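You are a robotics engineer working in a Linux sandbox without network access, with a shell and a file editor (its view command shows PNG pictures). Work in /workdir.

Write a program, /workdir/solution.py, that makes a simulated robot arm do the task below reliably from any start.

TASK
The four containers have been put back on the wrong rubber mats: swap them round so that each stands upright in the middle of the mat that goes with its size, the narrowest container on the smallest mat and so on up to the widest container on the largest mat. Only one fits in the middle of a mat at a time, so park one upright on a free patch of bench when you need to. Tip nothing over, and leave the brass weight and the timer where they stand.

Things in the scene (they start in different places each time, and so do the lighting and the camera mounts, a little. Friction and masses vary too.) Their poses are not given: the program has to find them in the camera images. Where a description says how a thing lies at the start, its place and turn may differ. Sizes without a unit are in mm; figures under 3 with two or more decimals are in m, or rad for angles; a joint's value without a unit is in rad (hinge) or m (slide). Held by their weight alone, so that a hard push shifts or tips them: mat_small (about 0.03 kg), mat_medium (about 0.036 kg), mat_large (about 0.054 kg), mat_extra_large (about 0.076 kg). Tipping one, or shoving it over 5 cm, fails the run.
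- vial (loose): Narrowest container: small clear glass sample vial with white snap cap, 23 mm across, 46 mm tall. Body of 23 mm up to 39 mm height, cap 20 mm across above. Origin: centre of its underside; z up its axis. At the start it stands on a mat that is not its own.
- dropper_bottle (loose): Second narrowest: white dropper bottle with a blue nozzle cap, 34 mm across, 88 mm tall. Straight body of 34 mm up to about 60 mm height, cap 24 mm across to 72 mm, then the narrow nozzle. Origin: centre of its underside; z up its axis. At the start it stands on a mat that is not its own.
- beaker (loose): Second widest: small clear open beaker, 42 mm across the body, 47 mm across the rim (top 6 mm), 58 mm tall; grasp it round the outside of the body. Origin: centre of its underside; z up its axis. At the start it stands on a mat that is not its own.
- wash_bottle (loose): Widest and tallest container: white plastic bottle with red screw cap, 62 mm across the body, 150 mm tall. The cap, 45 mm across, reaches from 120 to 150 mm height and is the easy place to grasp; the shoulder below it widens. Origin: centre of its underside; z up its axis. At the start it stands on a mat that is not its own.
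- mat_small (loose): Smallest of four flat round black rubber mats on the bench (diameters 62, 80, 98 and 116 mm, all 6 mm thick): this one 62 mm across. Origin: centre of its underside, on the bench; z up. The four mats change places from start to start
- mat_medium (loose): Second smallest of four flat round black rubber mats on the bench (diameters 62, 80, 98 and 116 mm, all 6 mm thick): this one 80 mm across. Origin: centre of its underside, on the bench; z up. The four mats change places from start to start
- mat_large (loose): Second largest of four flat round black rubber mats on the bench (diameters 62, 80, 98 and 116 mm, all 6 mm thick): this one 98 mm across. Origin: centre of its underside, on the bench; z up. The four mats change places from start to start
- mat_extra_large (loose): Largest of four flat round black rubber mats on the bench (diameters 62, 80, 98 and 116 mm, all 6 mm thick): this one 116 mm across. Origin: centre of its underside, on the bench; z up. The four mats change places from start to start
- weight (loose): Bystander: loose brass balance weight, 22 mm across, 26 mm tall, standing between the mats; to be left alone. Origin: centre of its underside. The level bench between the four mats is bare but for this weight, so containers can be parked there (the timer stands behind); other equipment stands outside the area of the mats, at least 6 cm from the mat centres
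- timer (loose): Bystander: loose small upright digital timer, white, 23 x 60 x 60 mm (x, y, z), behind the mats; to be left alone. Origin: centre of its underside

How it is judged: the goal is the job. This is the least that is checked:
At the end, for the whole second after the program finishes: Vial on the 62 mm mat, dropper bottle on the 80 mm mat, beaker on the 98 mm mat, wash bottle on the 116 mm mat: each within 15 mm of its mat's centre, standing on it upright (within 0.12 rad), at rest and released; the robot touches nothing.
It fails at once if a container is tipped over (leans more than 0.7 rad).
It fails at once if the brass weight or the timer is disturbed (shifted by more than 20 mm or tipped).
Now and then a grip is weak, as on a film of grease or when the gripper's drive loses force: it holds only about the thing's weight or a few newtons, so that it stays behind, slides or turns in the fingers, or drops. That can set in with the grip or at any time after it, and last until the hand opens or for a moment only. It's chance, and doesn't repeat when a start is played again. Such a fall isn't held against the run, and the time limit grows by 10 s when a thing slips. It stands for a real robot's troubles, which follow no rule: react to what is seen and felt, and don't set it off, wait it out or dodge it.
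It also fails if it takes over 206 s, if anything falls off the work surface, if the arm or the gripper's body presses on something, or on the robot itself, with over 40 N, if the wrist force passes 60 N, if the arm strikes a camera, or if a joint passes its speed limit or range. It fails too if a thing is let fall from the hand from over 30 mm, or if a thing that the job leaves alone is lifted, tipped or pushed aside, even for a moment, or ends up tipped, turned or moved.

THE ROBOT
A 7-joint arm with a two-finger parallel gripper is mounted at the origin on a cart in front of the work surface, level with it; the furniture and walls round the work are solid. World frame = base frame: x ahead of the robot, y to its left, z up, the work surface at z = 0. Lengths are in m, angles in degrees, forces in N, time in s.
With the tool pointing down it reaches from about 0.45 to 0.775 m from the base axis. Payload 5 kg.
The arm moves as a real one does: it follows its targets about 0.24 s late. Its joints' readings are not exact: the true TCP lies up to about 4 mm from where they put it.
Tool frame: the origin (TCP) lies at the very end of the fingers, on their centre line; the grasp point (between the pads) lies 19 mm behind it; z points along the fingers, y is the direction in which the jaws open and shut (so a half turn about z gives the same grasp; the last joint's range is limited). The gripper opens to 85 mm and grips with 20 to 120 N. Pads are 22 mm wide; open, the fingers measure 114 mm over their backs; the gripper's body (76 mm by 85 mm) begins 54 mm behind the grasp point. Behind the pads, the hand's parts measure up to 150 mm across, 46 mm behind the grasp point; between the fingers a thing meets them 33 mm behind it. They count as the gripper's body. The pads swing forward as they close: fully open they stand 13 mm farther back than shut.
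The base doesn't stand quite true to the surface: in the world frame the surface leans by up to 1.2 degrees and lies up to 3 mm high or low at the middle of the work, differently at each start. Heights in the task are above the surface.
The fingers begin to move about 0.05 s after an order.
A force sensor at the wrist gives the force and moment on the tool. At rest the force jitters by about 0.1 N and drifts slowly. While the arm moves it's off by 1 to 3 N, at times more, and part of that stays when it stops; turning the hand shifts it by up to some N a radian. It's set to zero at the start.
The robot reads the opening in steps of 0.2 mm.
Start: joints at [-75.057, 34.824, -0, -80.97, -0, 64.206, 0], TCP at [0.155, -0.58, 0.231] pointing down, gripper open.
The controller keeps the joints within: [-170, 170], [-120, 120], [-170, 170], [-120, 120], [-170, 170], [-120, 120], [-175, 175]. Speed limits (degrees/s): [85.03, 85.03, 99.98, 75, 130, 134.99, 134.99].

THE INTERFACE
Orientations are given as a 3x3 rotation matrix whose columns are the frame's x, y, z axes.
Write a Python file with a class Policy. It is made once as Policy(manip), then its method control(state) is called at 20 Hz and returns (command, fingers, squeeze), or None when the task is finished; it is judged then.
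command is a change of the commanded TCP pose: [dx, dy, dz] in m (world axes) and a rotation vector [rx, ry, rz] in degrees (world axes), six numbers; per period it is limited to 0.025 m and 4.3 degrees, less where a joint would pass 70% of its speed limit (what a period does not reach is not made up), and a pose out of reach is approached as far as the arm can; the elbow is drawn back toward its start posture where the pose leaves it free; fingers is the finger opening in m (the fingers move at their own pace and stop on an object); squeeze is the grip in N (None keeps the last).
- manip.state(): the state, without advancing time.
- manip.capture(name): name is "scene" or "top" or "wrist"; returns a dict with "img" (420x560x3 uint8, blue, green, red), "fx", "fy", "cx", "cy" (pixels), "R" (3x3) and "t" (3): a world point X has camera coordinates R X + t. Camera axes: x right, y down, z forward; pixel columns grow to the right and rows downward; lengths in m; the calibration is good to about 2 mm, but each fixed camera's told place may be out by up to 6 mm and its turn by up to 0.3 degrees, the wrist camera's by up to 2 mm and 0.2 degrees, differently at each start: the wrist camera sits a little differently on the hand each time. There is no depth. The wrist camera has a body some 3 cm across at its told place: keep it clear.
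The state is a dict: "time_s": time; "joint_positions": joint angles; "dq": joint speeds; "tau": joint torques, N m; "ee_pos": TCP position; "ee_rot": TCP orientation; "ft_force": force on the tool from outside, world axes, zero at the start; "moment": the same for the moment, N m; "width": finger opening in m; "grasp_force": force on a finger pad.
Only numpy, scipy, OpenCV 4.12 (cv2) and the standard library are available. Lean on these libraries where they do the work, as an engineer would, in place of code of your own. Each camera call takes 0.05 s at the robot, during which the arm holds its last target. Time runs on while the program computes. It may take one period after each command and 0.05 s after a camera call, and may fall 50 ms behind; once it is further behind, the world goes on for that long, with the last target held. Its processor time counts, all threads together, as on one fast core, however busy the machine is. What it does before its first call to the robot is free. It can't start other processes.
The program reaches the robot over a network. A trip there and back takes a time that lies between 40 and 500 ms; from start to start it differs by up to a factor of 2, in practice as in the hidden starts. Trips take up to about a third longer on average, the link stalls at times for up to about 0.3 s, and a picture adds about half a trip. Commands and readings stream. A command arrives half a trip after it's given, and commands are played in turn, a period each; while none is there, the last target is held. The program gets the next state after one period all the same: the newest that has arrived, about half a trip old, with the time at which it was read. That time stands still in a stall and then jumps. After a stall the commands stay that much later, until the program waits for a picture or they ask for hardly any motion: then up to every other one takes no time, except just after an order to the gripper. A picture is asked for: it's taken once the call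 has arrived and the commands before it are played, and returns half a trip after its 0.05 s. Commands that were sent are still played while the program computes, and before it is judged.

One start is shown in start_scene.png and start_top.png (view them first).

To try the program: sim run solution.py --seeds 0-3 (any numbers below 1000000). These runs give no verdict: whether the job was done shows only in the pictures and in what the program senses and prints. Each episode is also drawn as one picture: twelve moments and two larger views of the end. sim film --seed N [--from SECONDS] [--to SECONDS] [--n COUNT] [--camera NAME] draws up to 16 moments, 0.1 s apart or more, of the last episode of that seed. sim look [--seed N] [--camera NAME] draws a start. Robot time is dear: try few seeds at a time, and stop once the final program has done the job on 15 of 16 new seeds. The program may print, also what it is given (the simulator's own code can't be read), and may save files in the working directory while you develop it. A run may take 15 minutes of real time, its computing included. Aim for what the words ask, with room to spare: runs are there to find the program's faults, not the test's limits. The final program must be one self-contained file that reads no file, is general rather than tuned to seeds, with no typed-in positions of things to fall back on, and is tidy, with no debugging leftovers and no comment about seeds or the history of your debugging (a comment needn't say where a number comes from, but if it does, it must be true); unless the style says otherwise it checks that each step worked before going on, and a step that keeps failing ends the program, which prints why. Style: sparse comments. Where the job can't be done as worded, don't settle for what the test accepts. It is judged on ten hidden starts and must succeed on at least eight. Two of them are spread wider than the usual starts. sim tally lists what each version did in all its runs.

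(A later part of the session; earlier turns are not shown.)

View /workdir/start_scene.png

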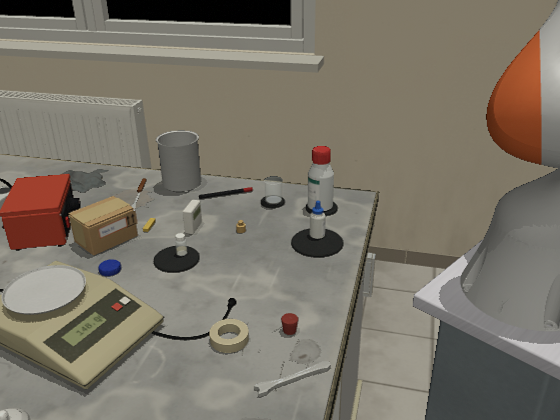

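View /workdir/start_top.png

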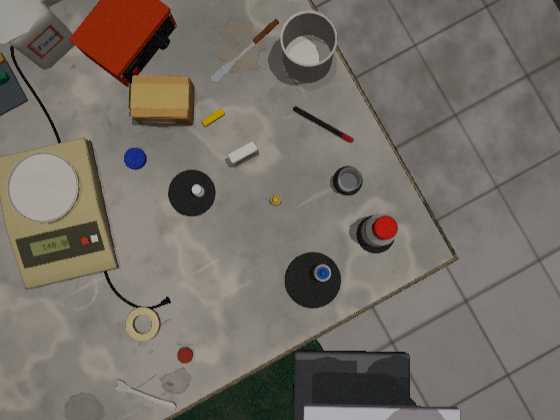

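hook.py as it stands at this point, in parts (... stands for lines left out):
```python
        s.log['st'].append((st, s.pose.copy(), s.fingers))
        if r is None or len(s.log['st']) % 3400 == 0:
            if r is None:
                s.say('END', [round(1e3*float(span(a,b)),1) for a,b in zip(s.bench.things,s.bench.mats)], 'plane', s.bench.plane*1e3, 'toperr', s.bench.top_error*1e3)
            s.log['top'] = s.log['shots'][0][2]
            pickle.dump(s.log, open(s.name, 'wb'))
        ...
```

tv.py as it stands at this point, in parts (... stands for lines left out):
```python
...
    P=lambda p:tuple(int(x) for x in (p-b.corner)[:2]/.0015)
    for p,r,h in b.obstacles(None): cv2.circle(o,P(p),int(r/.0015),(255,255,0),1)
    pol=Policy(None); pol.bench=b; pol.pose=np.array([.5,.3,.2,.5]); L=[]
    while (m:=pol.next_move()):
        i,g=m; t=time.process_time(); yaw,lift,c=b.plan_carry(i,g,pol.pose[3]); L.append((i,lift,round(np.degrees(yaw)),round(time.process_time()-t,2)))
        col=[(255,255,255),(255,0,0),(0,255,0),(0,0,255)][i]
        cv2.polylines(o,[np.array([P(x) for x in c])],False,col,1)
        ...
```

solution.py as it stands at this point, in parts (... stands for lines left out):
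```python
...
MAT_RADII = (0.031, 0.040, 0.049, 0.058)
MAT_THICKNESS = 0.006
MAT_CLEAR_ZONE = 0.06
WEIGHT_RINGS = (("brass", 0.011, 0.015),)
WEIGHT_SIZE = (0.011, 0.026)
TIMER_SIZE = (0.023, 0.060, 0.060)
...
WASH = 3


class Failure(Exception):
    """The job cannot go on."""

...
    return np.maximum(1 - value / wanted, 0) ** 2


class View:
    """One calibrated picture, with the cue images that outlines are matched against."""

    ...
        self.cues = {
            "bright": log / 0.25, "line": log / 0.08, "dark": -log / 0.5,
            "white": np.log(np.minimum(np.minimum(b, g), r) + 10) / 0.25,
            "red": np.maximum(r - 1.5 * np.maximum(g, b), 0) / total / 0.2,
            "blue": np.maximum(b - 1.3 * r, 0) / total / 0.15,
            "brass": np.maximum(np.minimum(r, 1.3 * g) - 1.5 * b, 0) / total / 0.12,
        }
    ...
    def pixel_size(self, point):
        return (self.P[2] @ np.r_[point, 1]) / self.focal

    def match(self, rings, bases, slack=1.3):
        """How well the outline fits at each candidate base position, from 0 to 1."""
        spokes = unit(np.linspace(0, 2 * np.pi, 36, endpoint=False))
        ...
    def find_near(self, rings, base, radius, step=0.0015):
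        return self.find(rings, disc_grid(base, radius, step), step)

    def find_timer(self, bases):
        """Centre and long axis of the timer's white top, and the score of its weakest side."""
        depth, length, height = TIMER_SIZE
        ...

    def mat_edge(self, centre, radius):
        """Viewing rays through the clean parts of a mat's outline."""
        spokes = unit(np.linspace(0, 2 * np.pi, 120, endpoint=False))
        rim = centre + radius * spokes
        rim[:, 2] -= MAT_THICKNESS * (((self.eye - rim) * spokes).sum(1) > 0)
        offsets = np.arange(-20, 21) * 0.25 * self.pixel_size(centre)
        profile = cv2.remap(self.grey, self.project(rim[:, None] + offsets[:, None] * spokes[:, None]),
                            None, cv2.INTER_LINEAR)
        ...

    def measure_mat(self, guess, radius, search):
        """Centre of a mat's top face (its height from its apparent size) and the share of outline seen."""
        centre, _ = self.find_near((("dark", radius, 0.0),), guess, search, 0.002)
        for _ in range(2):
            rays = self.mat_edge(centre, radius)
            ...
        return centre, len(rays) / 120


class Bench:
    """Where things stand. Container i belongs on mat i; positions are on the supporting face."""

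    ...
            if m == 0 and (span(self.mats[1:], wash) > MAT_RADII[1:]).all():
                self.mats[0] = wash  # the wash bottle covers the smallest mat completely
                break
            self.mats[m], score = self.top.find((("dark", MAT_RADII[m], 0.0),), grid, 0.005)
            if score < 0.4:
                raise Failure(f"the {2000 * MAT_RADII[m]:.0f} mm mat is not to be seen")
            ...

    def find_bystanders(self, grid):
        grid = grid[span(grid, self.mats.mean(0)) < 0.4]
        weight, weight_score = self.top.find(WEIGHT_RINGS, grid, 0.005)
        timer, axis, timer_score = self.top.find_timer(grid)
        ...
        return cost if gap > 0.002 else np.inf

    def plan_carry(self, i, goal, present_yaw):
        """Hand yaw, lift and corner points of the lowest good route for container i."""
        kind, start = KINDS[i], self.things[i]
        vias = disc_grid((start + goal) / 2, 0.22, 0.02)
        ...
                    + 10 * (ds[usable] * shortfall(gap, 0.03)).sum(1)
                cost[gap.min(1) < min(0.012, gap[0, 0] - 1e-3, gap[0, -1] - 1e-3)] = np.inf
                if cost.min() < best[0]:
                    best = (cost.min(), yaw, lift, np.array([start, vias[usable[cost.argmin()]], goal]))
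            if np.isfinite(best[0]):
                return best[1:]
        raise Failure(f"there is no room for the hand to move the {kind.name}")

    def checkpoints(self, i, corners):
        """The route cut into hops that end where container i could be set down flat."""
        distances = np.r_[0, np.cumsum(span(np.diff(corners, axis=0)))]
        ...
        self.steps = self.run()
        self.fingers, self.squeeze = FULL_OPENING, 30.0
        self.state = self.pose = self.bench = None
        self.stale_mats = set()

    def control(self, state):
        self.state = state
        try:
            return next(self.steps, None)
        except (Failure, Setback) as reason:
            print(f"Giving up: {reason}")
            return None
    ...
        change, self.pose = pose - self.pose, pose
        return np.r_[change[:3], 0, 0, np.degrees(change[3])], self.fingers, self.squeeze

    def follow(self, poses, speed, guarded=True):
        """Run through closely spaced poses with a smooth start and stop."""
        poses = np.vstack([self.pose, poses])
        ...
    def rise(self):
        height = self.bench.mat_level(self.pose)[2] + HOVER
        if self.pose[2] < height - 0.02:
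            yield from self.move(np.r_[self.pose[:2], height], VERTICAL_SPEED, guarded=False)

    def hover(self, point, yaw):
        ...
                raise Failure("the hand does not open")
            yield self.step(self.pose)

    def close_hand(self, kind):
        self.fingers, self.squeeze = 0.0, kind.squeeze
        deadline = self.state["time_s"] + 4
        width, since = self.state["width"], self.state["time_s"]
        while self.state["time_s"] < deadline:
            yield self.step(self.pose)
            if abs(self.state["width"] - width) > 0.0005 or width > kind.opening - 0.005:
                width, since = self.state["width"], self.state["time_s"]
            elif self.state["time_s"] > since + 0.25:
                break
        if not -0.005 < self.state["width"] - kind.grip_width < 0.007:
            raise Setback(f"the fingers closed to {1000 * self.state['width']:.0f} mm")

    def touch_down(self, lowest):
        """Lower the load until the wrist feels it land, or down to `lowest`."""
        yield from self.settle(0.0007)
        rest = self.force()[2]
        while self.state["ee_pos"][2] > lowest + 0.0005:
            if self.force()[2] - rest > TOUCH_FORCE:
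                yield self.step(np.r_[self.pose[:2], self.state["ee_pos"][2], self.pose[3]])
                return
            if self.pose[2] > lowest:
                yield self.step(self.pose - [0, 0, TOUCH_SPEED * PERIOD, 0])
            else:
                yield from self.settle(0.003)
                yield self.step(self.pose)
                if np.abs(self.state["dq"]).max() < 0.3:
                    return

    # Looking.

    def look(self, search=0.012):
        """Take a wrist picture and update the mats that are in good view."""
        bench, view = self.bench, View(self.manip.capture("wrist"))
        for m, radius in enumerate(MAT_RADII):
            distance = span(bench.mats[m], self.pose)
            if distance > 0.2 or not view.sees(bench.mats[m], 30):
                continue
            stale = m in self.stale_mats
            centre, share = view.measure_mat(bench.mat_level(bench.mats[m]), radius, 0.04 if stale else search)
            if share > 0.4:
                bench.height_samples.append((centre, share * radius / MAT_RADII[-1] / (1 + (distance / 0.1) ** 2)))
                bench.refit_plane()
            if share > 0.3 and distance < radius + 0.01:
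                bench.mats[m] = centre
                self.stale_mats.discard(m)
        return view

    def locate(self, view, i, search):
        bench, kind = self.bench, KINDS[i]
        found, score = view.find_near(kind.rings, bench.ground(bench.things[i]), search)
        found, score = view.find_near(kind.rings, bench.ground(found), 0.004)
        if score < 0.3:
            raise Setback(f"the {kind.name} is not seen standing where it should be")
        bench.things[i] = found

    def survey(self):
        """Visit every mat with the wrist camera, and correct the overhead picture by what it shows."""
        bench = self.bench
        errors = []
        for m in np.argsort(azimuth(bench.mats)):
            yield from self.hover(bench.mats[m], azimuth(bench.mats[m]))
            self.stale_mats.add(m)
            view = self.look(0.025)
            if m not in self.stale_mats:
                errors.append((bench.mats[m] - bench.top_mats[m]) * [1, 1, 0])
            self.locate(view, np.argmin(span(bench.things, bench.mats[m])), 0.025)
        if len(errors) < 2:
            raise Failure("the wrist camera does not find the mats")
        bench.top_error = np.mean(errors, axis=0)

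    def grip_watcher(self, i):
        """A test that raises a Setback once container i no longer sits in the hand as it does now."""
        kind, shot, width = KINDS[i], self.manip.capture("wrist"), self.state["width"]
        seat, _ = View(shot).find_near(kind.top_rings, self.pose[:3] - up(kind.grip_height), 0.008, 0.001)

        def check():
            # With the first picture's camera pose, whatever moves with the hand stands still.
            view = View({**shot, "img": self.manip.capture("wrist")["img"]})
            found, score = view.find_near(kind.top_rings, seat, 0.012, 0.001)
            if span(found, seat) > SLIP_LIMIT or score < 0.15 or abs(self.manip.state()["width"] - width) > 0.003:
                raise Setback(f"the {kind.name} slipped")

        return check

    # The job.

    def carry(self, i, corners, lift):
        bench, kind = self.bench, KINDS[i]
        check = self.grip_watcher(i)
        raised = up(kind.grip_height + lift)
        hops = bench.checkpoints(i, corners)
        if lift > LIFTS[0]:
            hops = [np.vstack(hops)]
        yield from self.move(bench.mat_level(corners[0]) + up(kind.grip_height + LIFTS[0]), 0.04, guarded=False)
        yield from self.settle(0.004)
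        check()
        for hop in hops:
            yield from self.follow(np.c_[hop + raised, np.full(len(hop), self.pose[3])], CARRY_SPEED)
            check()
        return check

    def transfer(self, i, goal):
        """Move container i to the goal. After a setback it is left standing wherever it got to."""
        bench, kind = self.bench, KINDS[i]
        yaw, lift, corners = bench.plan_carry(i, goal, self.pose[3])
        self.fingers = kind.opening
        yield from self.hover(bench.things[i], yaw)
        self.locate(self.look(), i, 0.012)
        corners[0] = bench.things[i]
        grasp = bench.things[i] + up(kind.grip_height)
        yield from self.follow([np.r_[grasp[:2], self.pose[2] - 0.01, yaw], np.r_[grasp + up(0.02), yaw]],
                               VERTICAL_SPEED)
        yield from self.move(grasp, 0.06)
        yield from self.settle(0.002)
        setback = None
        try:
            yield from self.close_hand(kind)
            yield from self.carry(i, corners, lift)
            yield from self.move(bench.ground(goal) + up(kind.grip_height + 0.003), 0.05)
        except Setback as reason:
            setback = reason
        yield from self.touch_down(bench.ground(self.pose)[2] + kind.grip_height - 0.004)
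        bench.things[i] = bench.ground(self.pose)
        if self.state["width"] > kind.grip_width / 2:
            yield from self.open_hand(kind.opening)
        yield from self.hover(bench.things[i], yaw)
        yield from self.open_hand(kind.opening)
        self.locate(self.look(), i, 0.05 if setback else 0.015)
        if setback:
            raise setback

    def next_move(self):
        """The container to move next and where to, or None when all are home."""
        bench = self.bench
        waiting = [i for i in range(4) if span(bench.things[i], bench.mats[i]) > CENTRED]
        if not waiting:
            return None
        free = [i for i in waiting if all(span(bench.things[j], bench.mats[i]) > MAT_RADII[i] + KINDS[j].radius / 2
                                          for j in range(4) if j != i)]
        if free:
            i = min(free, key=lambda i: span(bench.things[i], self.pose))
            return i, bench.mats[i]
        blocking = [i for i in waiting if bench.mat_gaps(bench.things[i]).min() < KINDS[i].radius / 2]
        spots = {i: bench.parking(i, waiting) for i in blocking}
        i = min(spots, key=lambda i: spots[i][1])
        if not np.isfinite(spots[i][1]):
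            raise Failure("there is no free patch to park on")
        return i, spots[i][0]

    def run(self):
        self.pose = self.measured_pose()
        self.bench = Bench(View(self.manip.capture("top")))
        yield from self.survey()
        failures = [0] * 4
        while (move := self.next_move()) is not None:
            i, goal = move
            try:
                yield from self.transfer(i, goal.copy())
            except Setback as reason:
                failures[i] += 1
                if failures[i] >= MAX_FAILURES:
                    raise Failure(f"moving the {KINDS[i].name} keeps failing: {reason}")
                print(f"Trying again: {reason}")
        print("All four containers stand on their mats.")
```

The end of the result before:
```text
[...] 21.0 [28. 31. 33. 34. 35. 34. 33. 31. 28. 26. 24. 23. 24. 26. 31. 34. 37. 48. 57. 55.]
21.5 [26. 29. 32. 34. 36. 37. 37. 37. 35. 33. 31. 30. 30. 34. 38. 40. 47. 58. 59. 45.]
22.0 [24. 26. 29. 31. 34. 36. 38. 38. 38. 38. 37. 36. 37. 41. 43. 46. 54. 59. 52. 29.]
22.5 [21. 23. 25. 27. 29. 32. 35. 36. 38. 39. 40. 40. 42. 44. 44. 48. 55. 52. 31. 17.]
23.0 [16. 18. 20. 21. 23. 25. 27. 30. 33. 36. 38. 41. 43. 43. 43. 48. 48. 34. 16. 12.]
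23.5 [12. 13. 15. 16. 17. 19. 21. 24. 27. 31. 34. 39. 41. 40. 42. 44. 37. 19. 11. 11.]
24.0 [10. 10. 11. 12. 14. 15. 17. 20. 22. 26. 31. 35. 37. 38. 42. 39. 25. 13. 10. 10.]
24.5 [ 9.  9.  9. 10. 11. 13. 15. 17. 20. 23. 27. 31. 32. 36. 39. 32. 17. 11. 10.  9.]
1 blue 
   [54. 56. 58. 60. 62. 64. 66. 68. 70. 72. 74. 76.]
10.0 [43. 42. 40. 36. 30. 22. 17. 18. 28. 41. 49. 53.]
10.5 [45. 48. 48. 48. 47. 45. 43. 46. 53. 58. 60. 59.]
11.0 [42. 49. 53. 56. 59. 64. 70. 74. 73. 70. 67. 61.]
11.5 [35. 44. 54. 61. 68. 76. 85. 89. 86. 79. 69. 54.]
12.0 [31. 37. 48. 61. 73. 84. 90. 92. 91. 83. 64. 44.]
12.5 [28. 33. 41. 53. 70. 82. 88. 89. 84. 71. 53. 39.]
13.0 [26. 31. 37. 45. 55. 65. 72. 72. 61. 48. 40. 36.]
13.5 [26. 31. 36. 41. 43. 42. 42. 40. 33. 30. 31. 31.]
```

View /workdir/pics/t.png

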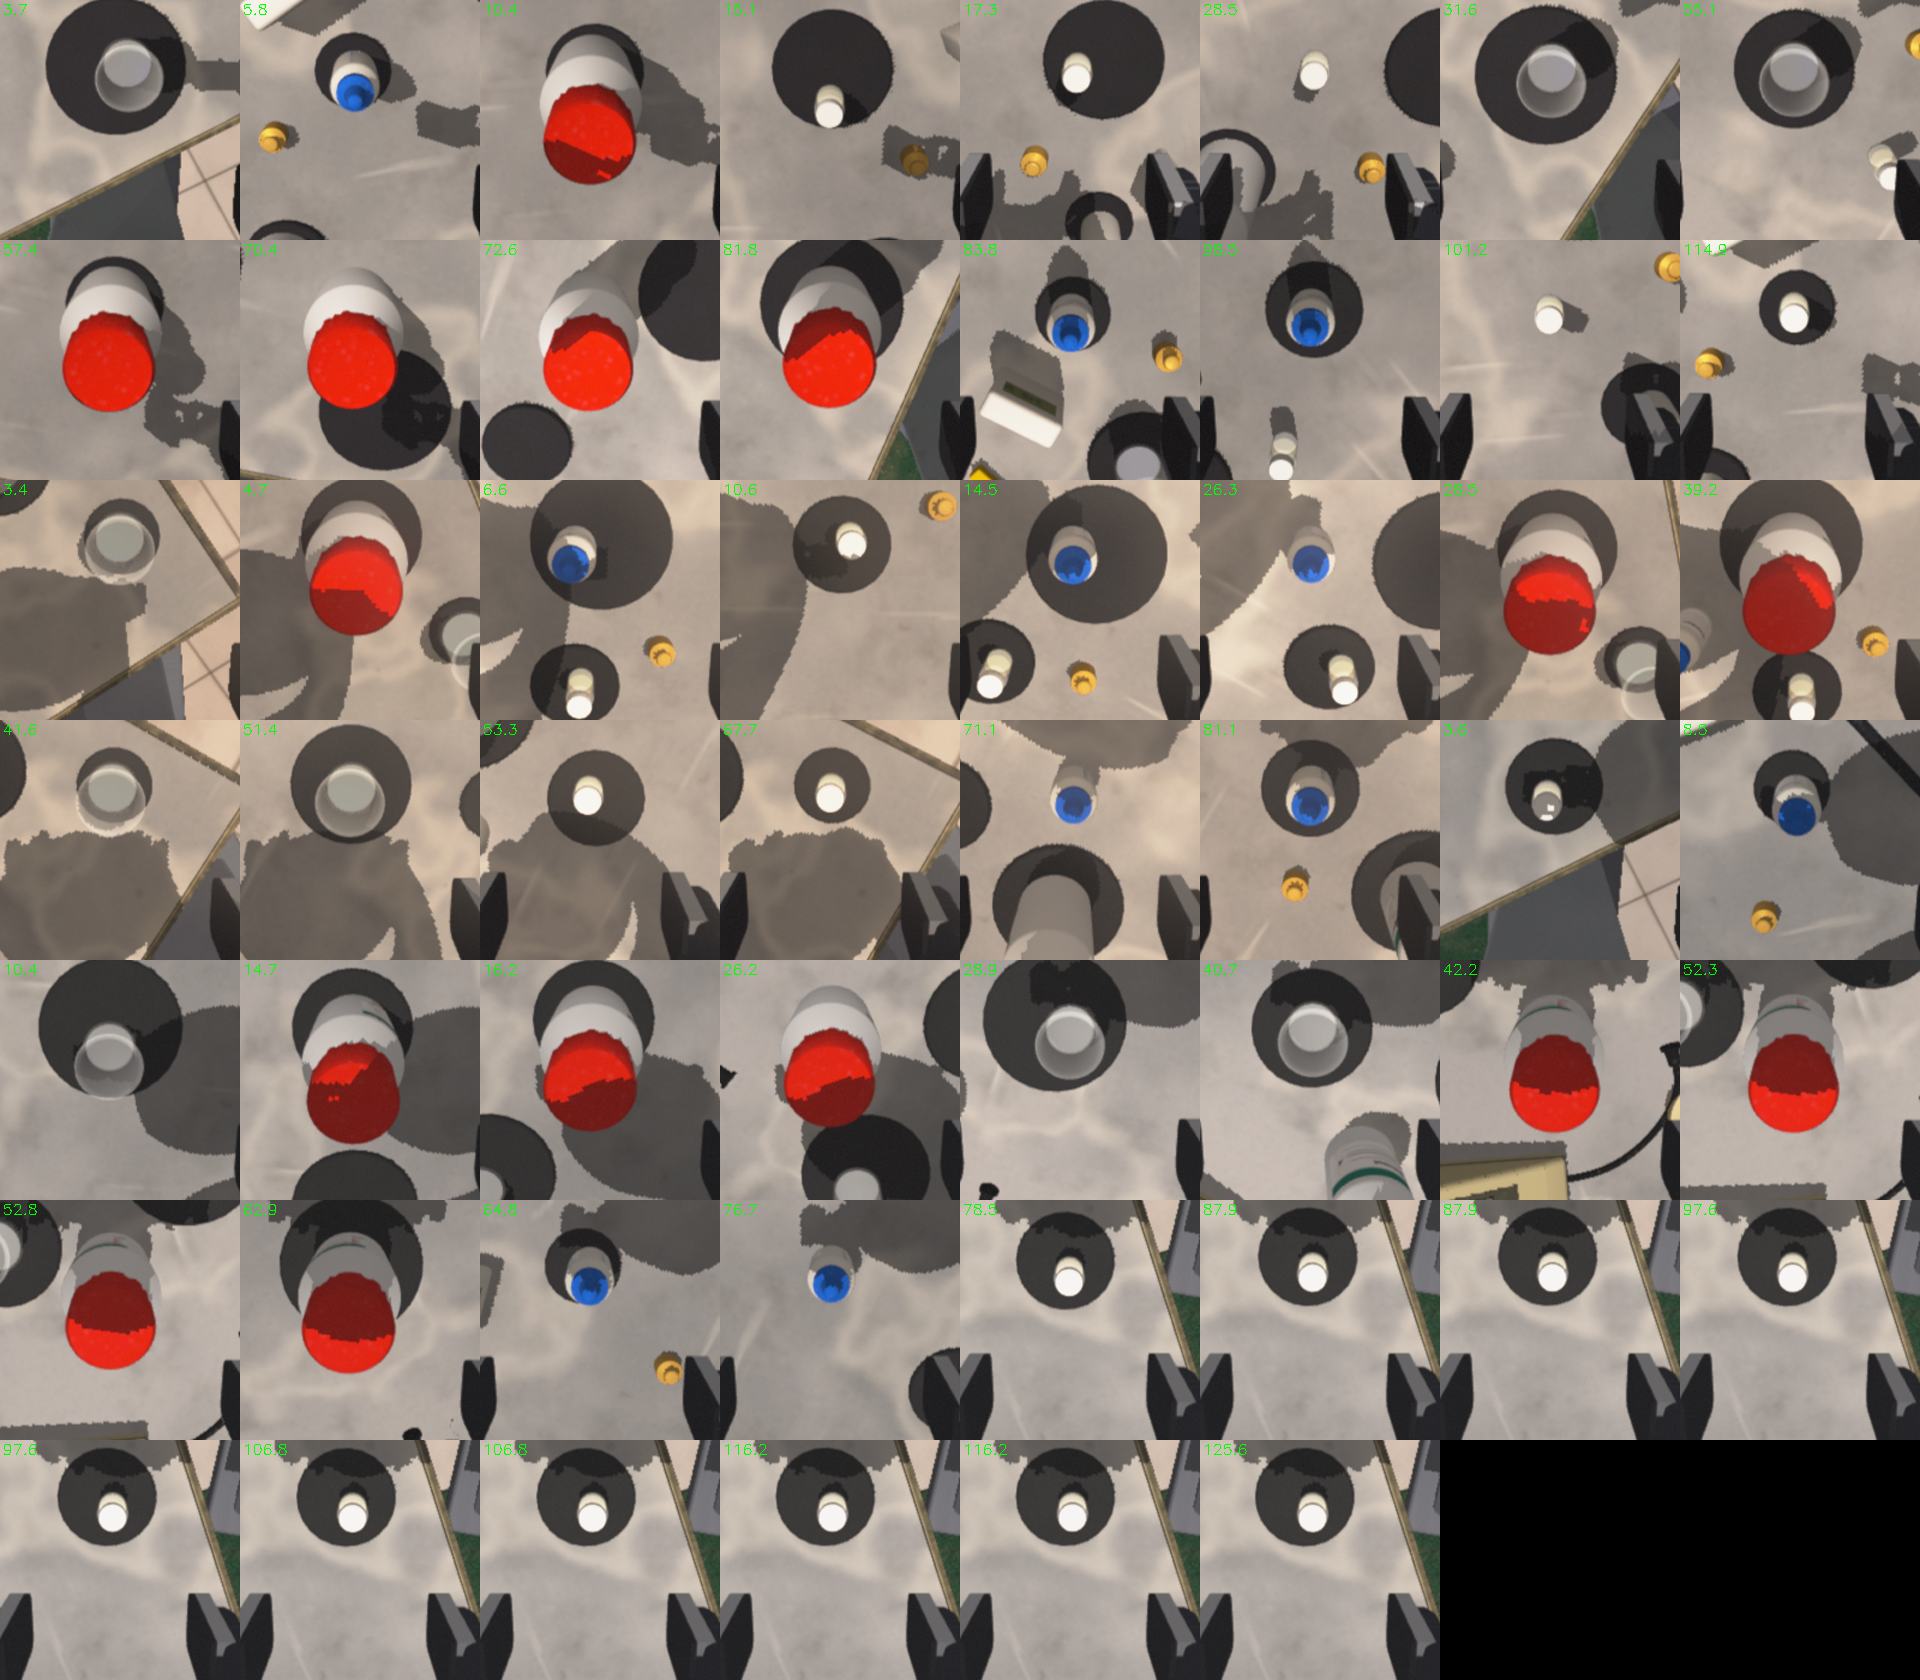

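```bash
cd /workdir; cat > ed.py <<'E'
import re
s=open('solution.py').read()
def rep(a,b,n=1):
    global s
    assert s.count(a)>=1,a
    s=s.replace(a,b)
def between(a,b,new):
    global s
    i=s.index(a); j=s.index(b,i) if b else len(s)
    s=s[:i]+new+s[j:]
between('WEIGHT_RINGS =','class Failure','''WEIGHT_OUTLINE = (("brass", 0.011, 0.0, 0.018),)
WEIGHT_SIZE = (0.011, 0.026)
TIMER_SIZE = (0.023, 0.060, 0.060)

PERIOD = 0.05
REACH = (0.42, 0.775)
FULL_OPENING = 0.085
HOVER = 0.195
LIFTS = (0.008, 0.035, 0.070, 0.105, 0.165)  # carrying heights above the mats
TRAVEL_SPEED, VERTICAL_SPEED, CARRY_SPEED, TOUCH_SPEED = 0.33, 0.2, 0.1, 0.0015
CLOSING_SPEED = 0.04
TURN_SPEED = np.radians(72)
BUMP_FORCE, TOUCH_FORCE = 15.0, 1.2
CHECK_SPACING = 0.06
SLIP_LIMIT = 0.003
CENTRED = 0.005
MAX_MOVES = 7  # for each container


@dataclass(frozen=True)
class Kind:
    name: str
    radius: float
    height: float
    grip_width: float
    grip_height: float   # fingertips above the underside
    squeeze: float
    parking_cost: float  # clear containers are harder to see on the bare bench
    outline: tuple       # upright cylinders: cue, radius, bottom, top

    @property
    def opening(self):
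        return self.grip_width + 0.032


KINDS = (
    Kind("vial", 0.0115, 0.046, 0.023, 0.010, 25, 0.8,
         (("bright", 0.010, 0.044, 0.046), ("bright", 0.0112, 0.0, 0.039))),
    Kind("dropper bottle", 0.017, 0.088, 0.034, 0.042, 30, 0.0,
         (("blue", 0.012, 0.061, 0.072),)),
    Kind("beaker", 0.0235, 0.058, 0.042, 0.009, 25, 0.4,
         (("bright", 0.0238, 0.056, 0.058), ("line", 0.0222, 0.057, 0.057), ("bright", 0.020, 0.0, 0.004))),
    Kind("wash bottle", 0.031, 0.150, 0.045, 0.124, 45, 0.0,
         (("red", 0.0222, 0.121, 0.149),)),
)
WASH = 3


''')
rep('''"red": np.maximum(r - 1.5 * np.maximum(g, b), 0) / total / 0.2,
            "blue": np.maximum(b - 1.3 * r, 0) / total / 0.15,''','''"red": np.clip((r - 1.5 * np.maximum(g, b)) / total / 0.18, 0, 2),
            "blue": np.clip((b - 1.3 * r) / total / 0.1, 0, 2),''')
between('    def match(','    def find_timer','''    def silhouette(self, base, radius, bottom, top, count):
        """Outward directions round an upright cylinder, and the height at which each meets its outline."""
        spokes = unit(np.linspace(0, 2 * np.pi, count, endpoint=False))
        return spokes, np.outer(np.where(spokes @ (self.eye - base) > radius, bottom, top), up(1))

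    def match(self, outline, bases, slack=1.3):
        """How well the outline fits at each candidate base position, from 0 to 1."""
        middle, score = bases.mean(0), 0
        for cue, radius, bottom, top in outline:
            spokes, heights = self.silhouette(middle, radius, bottom, top, 36)
            gap = slack * self.pixel_size(middle + up(top))

            def ring(r):
                return self.sample(self.cues[cue], bases, r * spokes + heights)

            if cue == "line":
                step = ring(radius) - np.maximum(ring(radius - 2 * gap), ring(radius + 2 * gap))
            else:
                step = ring(radius - gap) - ring(radius + gap)
            score = score + np.tanh(np.maximum(step, 0)).mean(1)
        return score / len(outline)

    def find(self, outline, bases, step):
        """Best base position near the candidates, which lie `step` apart, and its score."""
        slack = max(1.3, 0.7 * step / self.pixel_size(bases.mean(0)))
        coarse = self.match(outline, bases, slack)
        peaks = np.vstack([disc_grid(b, step, step / 3) for b in bases[np.argsort(-coarse)[:12]]])
        fine = disc_grid(peaks[np.argmax(self.match(outline, peaks))], step / 2, step / 10)
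        score = self.match(outline, fine)
        return fine[np.argmax(score)], float(score.max())

    def find_near(self, outline, base, radius, step=0.0015):
        return self.find(outline, disc_grid(base, radius, step), step)

''')
rep('''        spokes = unit(np.linspace(0, 2 * np.pi, 120, endpoint=False))
        rim = centre + radius * spokes
        rim[:, 2] -= MAT_THICKNESS * (((self.eye - rim) * spokes).sum(1) > 0)
''','''        spokes, heights = self.silhouette(centre, radius, -MAT_THICKNESS, 0.0, 120)
        rim = centre + radius * spokes + heights
''')
rep('(("dark", radius, 0.0),)','mat_outline(radius)'); rep('(("dark", MAT_RADII[m], 0.0),)','mat_outline(MAT_RADII[m])')
rep('class View:','''def mat_outline(radius):
    return (("dark", radius, -MAT_THICKNESS, 0.0),)


class View:''')
rep('.rings','.outline'); rep('WEIGHT_RINGS','WEIGHT_OUTLINE')
rep('class Bench:','''class Seat:
    """How a freshly gripped container looks in the wrist camera, to tell later whether it has moved."""

    SEARCH = 30  # pixels

    def __init__(self, view, kind, base):
        self.cue = kind.outline[0][0]
        mask = np.zeros(view.grey.shape, np.uint8)
        for _, radius, bottom, top in kind.outline:
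            spokes, heights = view.silhouette(base, radius, bottom, top, 36)
            corners = view.project(base + (radius + 0.003) * spokes + heights).astype(np.int32)
            cv2.fillConvexPoly(mask, cv2.convexHull(corners), 1)
        # Keep to a strip that shows neither the pads nor the palm.
        grip = base + up(kind.grip_height)
        self.scale = view.pixel_size(grip)
        columns = np.abs(np.arange(mask.shape[1]) - view.project(grip)[0]) * self.scale
        mask[:, columns > 0.38 * kind.grip_width] = 0
        mask[int(0.86 * len(mask)):] = 0
        self.box = x, y, w, h = cv2.boundingRect(mask)
        self.template = (self.edges(view) * mask[..., None])[y:y + h, x:x + w]

    def edges(self, view):
        slope = np.dstack([cv2.Sobel(view.cues[self.cue], cv2.CV_32F, *d) for d in ((1, 0), (0, 1))])
        return slope / (np.linalg.norm(slope, axis=2, keepdims=True) + 1)

    def shift(self, view):
        """Roughly how far the container has moved in the hand; infinite if it is not recognised."""
        (x, y, w, h), n = self.box, self.SEARCH
        window = np.pad(self.edges(view), ((n, n), (n, n), (0, 0)))[y:y + h + 2 * n, x:x + w + 2 * n]
        _, peak, _, (u, v) = cv2.minMaxLoc(cv2.matchTemplate(window, self.template, cv2.TM_CCORR))
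        self.peak = peak / np.sum(self.template ** 2)
        return 1.6 * self.scale * np.hypot(u - n, v - n) if self.peak > 0.2 else np.inf


class Bench:''')
rep('"""Hand yaw, lift and corner points of the lowest good route for container i."""','"""Cost, hand yaw, lift and corner points of the lowest good route for container i."""')
rep("best = (cost.min(), yaw, lift,","best = (cost.min(), yaw, lift,")
rep('''                return best[1:]
        raise Failure(f"there is no room for the hand to move the {kind.name}")''','''                return best[0] + 2 * (lift > LIFTS[0]), *best[1:]
        return np.inf, None, None, None''')
between('    def checkpoints(','class Policy','''    def can_stand(self, i, points):
        """Whether container i would stand flat there, rather than on the edge of a mat."""
        gaps = self.mat_gaps(points).min(-1)
        return (gaps > KINDS[i].radius + 0.004) | (gaps < -0.8 * KINDS[i].radius)

    def hops(self, i, corners):
        """The route cut into short stretches that end on the bare bench, one just before each mat."""
        distances = np.r_[0, np.cumsum(span(np.diff(corners, axis=0)))]
        s = np.linspace(0, distances[-1], int(distances[-1] / 0.003) + 2)
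        points = np.array([self.mat_level(p) for p in np.stack([np.interp(s, distances, c) for c in corners.T], 1)])
        on_bench = self.mat_gaps(points).min(1) > KINDS[i].radius + 0.007
        hops, first = [], 0
        for k in range(1, len(s) - 1):
            before_mat = on_bench[k] and not on_bench[k + 1]
            due = s[k] - s[first] > CHECK_SPACING and on_bench[k:k + 8].sum() == 8
            if before_mat or due:
                hops.append(points[first:k + 1])
                first = k
        return hops + [points[first:]]

    def waiting(self):
        return [i for i in range(4) if span(self.things[i], self.mats[i]) > CENTRED]

    def blocks(self, j, m):
        return j != m and span(self.things[j], self.mats[m]) < max(MAT_RADII[m], KINDS[m].radius + KINDS[j].radius + 0.02)

    def ready(self):
        """Containers whose own mat is free."""
        return [i for i in self.waiting() if not any(self.blocks(j, i) for j in range(4))]

    def parking_spots(self, i, count=3):
        """Some well separated free patches for container i, out of the way of the other moves."""
        kind = KINDS[i]
        spots = disc_grid(self.mats.mean(0), 0.3, 0.01)
        gaps = np.min([span(spots, p) - r for p, r, _ in self.obstacles(i)], axis=0) - kind.radius
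        fine = ((self.bare(spots) > kind.radius + 0.025) & (self.mat_gaps(spots).min(1) > kind.radius + 0.02)
                & (gaps > 0.03) & (span(spots) > REACH[0] + 0.02) & (span(spots) < REACH[1] - 0.03))
        cost = span(spots, self.things[i]) + span(spots, self.mats[i]) + 2 * shortfall(gaps, 0.08)
        cost += 2 * shortfall(span(spots[:, None], self.mats).min(1), 0.10 + kind.radius)
        cost += shortfall(self.bare(spots), kind.radius + 0.05)
        for j in set(self.waiting()) - {i}:
            lane = np.linspace(self.things[j], self.mats[j], 20)
            cost += 0.5 * shortfall(span(spots[:, None], lane).min(1), kind.radius + 0.07)
        for _ in range(count):
            if fine.any():
                spot = spots[fine][cost[fine].argmin()]
                fine &= span(spots, spot) > 0.09
                yield spot

    def rehearse(self, i, goal, yaw, limit):
        """Total cost of this move and of those it makes possible, as far as it stays under the limit."""
        things, total = self.things.copy(), KINDS[i].parking_cost
        while total < limit:
            cost, yaw, _, _ = self.plan_carry(i, goal, yaw)
            total += cost
            self.things[i] = goal
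            if not self.ready():
                break
            i = self.ready()[0]
            goal = self.mats[i]
        self.things = things
        return total

    def next_move(self, yaw):
        """The container to move next and where to."""
        homeward = [(self.plan_carry(i, self.mats[i], yaw)[0], i) for i in self.ready()]
        if homeward and np.isfinite(min(homeward)[0]):
            i = min(homeward)[1]
            return i, self.mats[i].copy()
        least, move = np.inf, None
        for i in sorted(self.waiting(), key=lambda i: KINDS[i].parking_cost):
            if homeward or any(self.blocks(i, m) for m in range(4)):
                for spot in self.parking_spots(i):
                    cost = self.rehearse(i, spot, yaw, least)
                    if cost < least:
                        least, move = cost, (i, spot)
        if move is None:
            raise Failure("there is no room to move or park any container")
        return move


''')
rep('''        self.stale_mats = set()
''','''        self.stale_mats = set()
        self.mount_error = np.zeros(3)  # of the wrist camera, in the frame of a hand with zero yaw
''')
between('    def follow(','    def rise(','''    def follow(self, poses, speed, watch=None):
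        """Run through closely spaced poses with a smooth start and stop, calling `watch` at each step."""
        poses = np.vstack([self.pose, poses])
        change = np.diff(poses, axis=0)
        # Reaching out and turning the wrist against the base are what tax the joints' speed.
        times = np.max([np.linalg.norm(change[:, :3], axis=1) / speed,
                        np.abs(np.diff(span(poses))) / (0.4 * TRAVEL_SPEED),
                        np.abs(change[:, 3]) / TURN_SPEED,
                        np.abs(change[:, 3] - np.diff(azimuth(poses))) / TURN_SPEED], axis=0)
        times = np.r_[0, np.cumsum(times)]
        cruise = int(times[-1] / PERIOD) + 1
        rates = np.convolve(np.ones(cruise), np.ones(min(7, cruise + 2)))
        for t in np.cumsum(rates) / rates.sum() * times[-1]:
            yield self.step(np.array([np.interp(t, times, c) for c in poses.T]))
            if watch:
                watch()

    def move(self, point, speed, watch=None):
        yield from self.follow([np.r_[point, self.pose[3]]], speed, watch)

    def watch_force(self):
        if np.linalg.norm(self.force()) > BUMP_FORCE:
            raise Setback("the hand met something")

    def settle(self, tolerance):
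        """Wait for the arm to arrive, making up for any motion that the controller cut short."""
        goal = self.pose
        for _ in range(3):
            deadline = self.state["time_s"] + 2.5
            while self.state["time_s"] < deadline:
                error = self.measured_pose() - goal
                if np.linalg.norm(error[:3]) < tolerance and abs(error[3]) < 10 * tolerance:
                    return
                yield self.step(goal)
            self.pose = self.measured_pose()
            yield from self.follow([goal], CARRY_SPEED)
        raise Failure("the arm does not reach its target")

''')
rep(', VERTICAL_SPEED, guarded=False)',', VERTICAL_SPEED)')
between('    def close_hand(',None,'''    def close_hand(self, kind):
        self.squeeze = kind.squeeze
        while self.fingers > kind.grip_width - 0.006:
            self.fingers -= CLOSING_SPEED * PERIOD
            yield self.step(self.pose)
        self.fingers = 0.0
        deadline = self.state["time_s"] + 4
        width, since = self.state["width"], self.state["time_s"]
        while self.state["time_s"] < deadline:
            yield self.step(self.pose)
            if abs(self.state["width"] - width) > 0.0005 or width > kind.opening - 0.005:
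                width, since = self.state["width"], self.state["time_s"]
            elif self.state["time_s"] > since + 0.35:
                break
        if not -0.005 < self.state["width"] - kind.grip_width < 0.007:
            raise Setback(f"the fingers closed to {1000 * self.state['width']:.0f} mm on the {kind.name}")

    def touch_down(self, expected, slide):
        """Lower the load, which may have slid in the hand, until the wrist feels it land."""
        start = expected + 0.0025 + slide
        if start < self.pose[2]:
            yield from self.move(np.r_[self.pose[:2], start], 0.04)
        yield from self.settle(0.0008)
        rest = min(self.force()[2], 3.0)
        deadline = self.state["time_s"] + (self.pose[2] - expected + 0.004) / TOUCH_SPEED + 1
        while self.state["time_s"] < deadline:
            if self.force()[2] - rest > TOUCH_FORCE:
                yield self.step(np.r_[self.pose[:2], self.state["ee_pos"][2], self.pose[3]])
                return
            sink = TOUCH_SPEED * PERIOD if self.pose[2] > expected - 0.004 else 0.0
            yield self.step(self.pose - [0, 0, sink, 0])

    # Looking.

    def wrist_view(self):
        shot = self.manip.capture("wrist")
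        error = self.mount_error[0] * unit(self.pose[3]) + self.mount_error[1] * unit(self.pose[3] + np.pi / 2)
        return View({**shot, "t": np.asarray(shot["t"]) + np.asarray(shot["R"]) @ error})

    def look(self):
        """Take a wrist picture, and update the bench's height and the mat below the hand."""
        bench, view = self.bench, self.wrist_view()
        for m, radius in enumerate(MAT_RADII):
            distance = span(bench.mats[m], self.pose)
            if distance > 0.2 or not view.sees(bench.mats[m], 30):
                continue
            search = 0.04 if m in self.stale_mats else 0.01
            centre, share = view.measure_mat(bench.mat_level(bench.mats[m]), radius, search)
            if share > 0.4:
                bench.height_samples.append((centre, share * radius / MAT_RADII[-1] / (1 + (distance / 0.1) ** 2)))
                bench.refit_plane()
            if share > 0.3 and distance < radius + 0.05:
                bench.mats[m] = centre
                self.stale_mats.discard(m)
        return view

    def locate(self, i, search):
        """Find container i below the hand; if it is hard to make out, look again from another side."""
        bench, kind = self.bench, KINDS[i]
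        for turn in (0.0, 1.0, -1.0):
            if turn:
                yield from self.hover(bench.things[i], azimuth(bench.things[i]) + turn)
                search += 0.025
            view = self.look()
            found, _ = view.find_near(kind.outline, bench.ground(bench.things[i]), search)
            found, score = view.find_near(kind.outline, bench.ground(found), 0.004)
            if score > 0.36:
                bench.things[i] = found
                return
        raise Failure(f"the {kind.name} is not to be seen standing upright")

    def calibrate(self):
        """Find the wrist camera's sideways error by looking at the largest mat from two sides."""
        bench, seen, yaws = self.bench, [], azimuth(self.bench.mats[3]) + np.radians([-90, 20])
        for yaw in yaws:
            yield from self.hover(bench.mats[3], yaw)
            self.stale_mats = {0, 1, 2, 3}
            self.look()
            if 3 in self.stale_mats:
                raise Failure("the wrist camera does not find the largest mat")
            seen.append(complex(*bench.mats[3, :2]))
        error = (seen[1] - seen[0]) / np.diff(np.exp(1j * yaws))[0]
        self.mount_error = np.array([error.real, error.imag])

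    def inspect(self, search):
        """Visit every container with the wrist camera, nearest first."""
        bench, left = self.bench, set(range(4))
        while left:
            i = min(left, key=lambda i: span(bench.things[i], self.pose))
            left.remove(i)
            turn = np.clip(self.pose[3] - azimuth(self.pose), -1.5, 1.5)
            yield from self.hover(bench.things[i], azimuth(bench.things[i]) + turn)
            yield from self.locate(i, search)

    # The job.

    def carry(self, i, corners, lift):
        """Lift and carry the gripped container. On a setback, stop where it can be set down."""
        bench, kind = self.bench, KINDS[i]
        seat = Seat(self.wrist_view(), kind, self.pose[:3] - up(kind.grip_height))
        width, pad_force = self.state["width"], self.state["grasp_force"]

        def feel():
            if self.state["grasp_force"] < 0.7 * pad_force or abs(self.state["width"] - width) > 0.003:
                raise Setback(f"the grip on the {kind.name} gave way")

        def watch():
            feel()
            self.watch_force()

        def see():
            if seat.shift(self.wrist_view()) > SLIP_LIMIT:
                raise Setback(f"the {kind.name} slipped")

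        yield from self.move(bench.mat_level(corners[0]) + up(kind.grip_height + LIFTS[0]), 0.04, feel)
        yield from self.settle(0.003)
        see()
        hops = bench.hops(i, corners)
        for hop in hops if lift == LIFTS[0] else [np.vstack(hops)]:
            poses = np.c_[hop + up(kind.grip_height + lift), np.full(len(hop), self.pose[3])]
            try:
                yield from self.follow(poses, CARRY_SPEED, watch)
                see()
            except Setback:
                flat = bench.can_stand(i, poses) & (lift == LIFTS[0])
                flat[[0, -1]] = True
                here, stops = span(poses, self.pose).argmin(), np.flatnonzero(flat)
                stop = stops[np.abs(stops - here).argmin()]
                if stop != here:
                    way = np.sign(stop - here)
                    yield from self.follow(poses[np.arange(here, stop + way, way)], CARRY_SPEED / 2)
                self.slide = min(1.5 * seat.shift(self.wrist_view()) + 0.002, 0.035)
                raise

    def transfer(self, i, goal):
        """Move container i to the goal. After a setback it is left standing wherever it got to."""
        bench, kind = self.bench, KINDS[i]
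        _, yaw, lift, corners = bench.plan_carry(i, goal, self.pose[3])
        self.fingers = kind.opening
        yield from self.hover(bench.things[i], yaw)
        yield from self.locate(i, 0.006)
        if span(corners[0], bench.things[i]) > 0.008 or self.pose[3] != yaw:
            raise Setback(f"the {kind.name} was not seen where expected")
        corners[0] = bench.things[i]
        grasp = bench.things[i] + up(kind.grip_height)
        try:
            yield from self.follow([np.r_[grasp[:2], self.pose[2] - 0.01, yaw],
                                    np.r_[bench.things[i] + up(kind.height + 0.005), yaw]], VERTICAL_SPEED)
            yield from self.move(grasp, 0.06, self.watch_force)
        except Setback:
            yield from self.rise()
            raise
        yield from self.settle(0.002)
        setback, self.slide = None, 0.0
        try:
            yield from self.close_hand(kind)
            yield from self.carry(i, corners, lift)
        except Setback as reason:
            setback, self.slide = reason, self.slide or LIFTS[0] + MAT_THICKNESS
            self.stale_mats.update(np.flatnonzero(bench.mat_gaps(self.pose) < kind.radius + 0.02))
        if self.state["width"] > kind.grip_width / 2:
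            yield from self.touch_down(bench.ground(self.pose)[2] + kind.grip_height, self.slide)
            yield from self.open_hand(kind.opening)
        bench.things[i] = bench.ground(self.pose)
        yield from self.hover(bench.things[i], yaw)
        yield from self.open_hand(kind.opening)
        yield from self.locate(i, 0.04 if setback else 0.008)
        if setback:
            raise setback

    def run(self):
        self.pose = self.measured_pose()
        bench = self.bench = Bench(View(self.manip.capture("top")))
        yield from self.calibrate()
        yield from self.inspect(0.025)
        bench.top_error = np.median(bench.mats - bench.top_mats, axis=0) * [1, 1, 0]
        moves = [0] * 4
        while bench.waiting():
            i, goal = bench.next_move(self.pose[3])
            moves[i] += 1
            if moves[i] > MAX_MOVES:
                raise Failure(f"the {KINDS[i].name} is still not in place after {MAX_MOVES} moves")
            try:
                yield from self.transfer(i, goal)
            except Setback as reason:
                print(f"Trying again: {reason}")
            if not bench.waiting():
                yield from self.inspect(0.008)
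        print("All four containers stand on their mats.")
''')
rep('except (Failure, Setback) as reason','except Failure as reason')
rep("        self.mount_error = np.zeros(3)  # of the wrist camera, in the frame of a hand with zero yaw\n","        self.mount_error = np.zeros(2)  # of the wrist camera, across and along the jaw axis\n        self.slide = 0.0                # how far the load may have slid down in the hand\n")
rep("or self.pose[3] != yaw","or abs(self.pose[3] - yaw) > 0.01")
open('solution.py','w').write(s)

h=open('hook.py').read()
h=h[:h.index('    def locate(')]+'''    def locate(s, i, search):
        p = s.bench.things[i].copy(); n=len(s.log['shots']); s.log['ev'].append((s.state['time_s'], ('locate', i, p, n)))
        yield from super().locate(i, search)
        d=(s.bench.things[i]-p)[:2]*1e3; s.log['ev'].append((s.state['time_s'], ('score', i, s.sc)))
        if s.sc<.55 or np.hypot(*d)>(12 if search==.025 else 3) or len(s.log['shots'])>n+1: s.say('  loc', i, d, 'score %.2f' % s.sc, len(s.log['shots'])-n)
    def carry(s, i, c, lift):
        if lift>LIFTS[0]: s.say('  HIGH', lift)
        s.log['ev'].append((s.state['time_s'], ('held', i, s.pose.copy(), len(s.log['shots']))))
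        yield from super().carry(i, c, lift)
    def touch_down(s, e, slide):
        yield from super().touch_down(e, slide)
        s.say('  touch %.1f' % (1e3*(s.pose[2]-e)), 'w %.1f' % (1e3*s.state['width']), ' '.join(s.chk)); s.chk=[]
_fn = View.find_near
def _find_near(*a):
    r = _fn(*a); _P.sc = r[1]; return r
View.find_near = _find_near
_sh = Seat.shift
def _shift(s, v):
    r = _sh(s, v); _P.chk.append('%.1f/%.2f' % (1e3*r, s.peak)); _P.log['ev'].append((_P.state['time_s'], ('held', _P.i, None, len(_P.log['shots'])-1))); return r
Seat.shift = _shift
'''
h=h.replace("s.bench.top_error*1e3)","s.bench.top_error*1e3,'mount',s.mount_error*1e3)")
open('hook.py','w').write(h)
t=open('tv.py').read()
t=t.replace("while (m:=pol.next_move()):\n        i,g=m; t=time.process_time(); yaw","while b.waiting():\n        t=time.process_time(); i,g=b.next_move(pol.pose[3]); _,yaw").replace('checkpoints','hops')
open('tv.py','w').write(t)
E
python3 ed.py; OMP_NUM_THREADS=1 python3 tv.py 'data/*.pkl'
cat > seat.py <<'E'
from solution import *
import pickle,glob
for f in glob.glob('data/r_157*.pkl'):
    d=pickle.load(open(f,'rb')); seat=None; T=np.array([s[0]['time_s'] for s in d['st']])
    for t,e in d['ev']:
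        if e[0]=='MOVE': seat=None; print()
        if e[0]=='held':
            v=View(d['shots'][e[3]][2]); k=KINDS[e[1]]
            if seat is None: seat=Seat(v,k,d['st'][np.searchsorted(T,t)][1][:3]-up(k.grip_height)); print(t,k.name,end=' ')
            else: print('%.1f/%.2f'%(seat.shift(v)*1e3,seat.peak),end=' ')
E
python3 seat.py
```

```text
data/p_1799215058280.pkl 0.72 [(3, 0.008, -5, 4.22), (2, 0.008, -60, 0.11), (0, 0.008, 13, 0.28), (1, 0.008, -59, 0.18), (3, 0.008, 6, 0.11)]
data/p_1799215058412.pkl 0.68 [(2, 0.008, 92, 6.01), (3, 0.008, 43, 0.14), (1, 0.008, 82, 0.19), (0, 0.008, 24, 0.18), (2, 0.008, 17, 0.3)]
data/p_1799215059519.pkl 0.63 [(3, 0.008, -17, 2.34), (2, 0.008, -40, 0.14), (3, 0.008, 13, 0.14), (1, 0.008, -37, 1.27), (0, 0.008, -80, 0.16), (1, 0.008, -104, 0.12)]
data/p_1799215059858.pkl 0.45 [(1, 0.008, -10, 1.45), (3, 0.008, 11, 0.09), (1, 0.008, 49, 0.14), (2, 0.008, 103, 1.49), (0, 0.008, 22, 0.2), (2, 0.008, -7, 0.23)]
data/p_1799215065932.pkl 0.56 [(1, 0.008, -16, 3.62), (3, 0.008, 36, 0.07), (2, 0.008, -8, 0.16), (0, 0.008, 2, 0.19), (1, 0.008, 35, 0.1)]
data/p_1799215066440.pkl 0.54 [(3, 0.008, -2, 1.29), (1, 0.008, 38, 0.13), (3, 0.008, 76, 0.09), (2, 0.008, 8, 1.46), (0, 0.035, -12, 0.34), (2, 0.008, -15, 0.22)]
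data/p_1799215068026.pkl 0.48 [(1, 0.008, 37, 4.11), (3, 0.008, 7, 0.12), (2, 0.008, 21, 0.23), (0, 0.008, 43, 0.21), (1, 0.008, -6, 0.15)]
data/p_1799215068203.pkl 0.36 [(2, 0.008, 2, 1.75), (0, 0.008, 46, 0.18), (2, 0.008, 116, 0.17), (1, 0.008, -42, 0.72), (3, 0.008, -83, 0.06), (1, 0.008, -75, 0.07)]
data/r_15723281.pkl 0.37 [(2, 0.008, 92, 3.02), (3, 0.008, 43, 0.08), (1, 0.008, 82, 0.09), (0, 0.008, 24, 0.09), (2, 0.008, 17, 0.16)]
data/r_15723291.pkl 0.43 [(3, 0.008, -5, 2.69), (2, 0.008, -60, 0.08), (0, 0.008, 13, 0.18), (1, 0.008, -59, 0.14), (3, 0.008, 6, 0.09)]
data/r_15723321.pkl 0.52 [(3, 0.008, -17, 1.38), (2, 0.008, -40, 0.12), (3, 0.008, 13, 0.09), (1, 0.008, -37, 0.91), (0, 0.008, -80, 0.15), (1, 0.008, -104, 0.11)]
data/t_1799215245960.pkl 0.38 [(1, 0.008, 41, 3.31), (0, 0.008, 110, 0.14), (2, 0.008, -8, 0.15), (3, 0.008, -51, 0.09), (1, 0.008, 43, 0.15)]
data/t_1799215246252.pkl 0.4 [(1, 0.008, 54, 2.21), (3, 0.008, 13, 0.05), (2, 0.008, 42, 0.1), (0, 0.008, 24, 0.11), (1, 0.008, -11, 0.08)]
data/t_1799215253684.pkl 0.48 [(1, 0.008, 37, 2.59), (0, 0.008, 98, 0.19), (2, 0.008, 148, 0.11), (3, 0.008, 134, 0.06), (1, 0.008, 32, 0.11)]
data/t_1799215256605.pkl 0.42 [(1, 0.008, 23, 3.6), (3, 0.008, 94, 0.1), (2, 0.008, 18, 0.2), (0, 0.008, -7, 0.14), (1, 0.008, -74, 0.15)]

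18.7667 wash bottle 0.0/0.92 0.0/0.91 0.0/0.89 
32.4333 beaker 0.0/0.84 0.0/0.60 0.0/0.88 
44.8083 wash bottle 0.0/0.86 2.1/0.43 
55.3083 wash bottle 0.0/0.94 0.0/0.93 0.0/0.95 
68.0333 dropper bottle 0.0/0.99 0.0/0.99 0.0/0.99 0.0/0.99 
81.7917 vial 0.0/0.98 
91.3083 vial 0.0/0.98 
100.8917 vial 0.0/0.97 
110.2 vial 0.0/0.97 
119.7333 vial 0.0/0.98 
17.4583 dropper bottle 0.0/0.97 0.0/0.90 
31.0833 wash bottle 0.0/0.95 0.0/0.95 0.0/0.92 0.0/0.87 
44.6417 beaker 0.0/0.84 0.0/0.83 
56.4667 vial 0.0/0.90 0.0/0.88 0.0/0.89 0.0/0.87 0.0/0.76 0.0/0.89 
74.1333 dropper bottle 0.0/0.97 0.0/0.94 0.0/0.90 
20.8583 vial 0.0/0.93 0.7/0.72 
35.075 beaker 0.0/0.95 0.0/0.94 
60.1583 wash bottle 0.0/0.99 1.0/0.93 0.7/0.95 
75.2167 wash bottle 0.0/0.97 0.0/0.94 
86.8583 dropper bottle 0.0/0.99 0.0/0.96 0.0/0.97 0.0/0.97 
104.5417 vial 0.7/0.82 0.0/0.71 0.0/0.76 0.7/0.73 1.0/0.71
```

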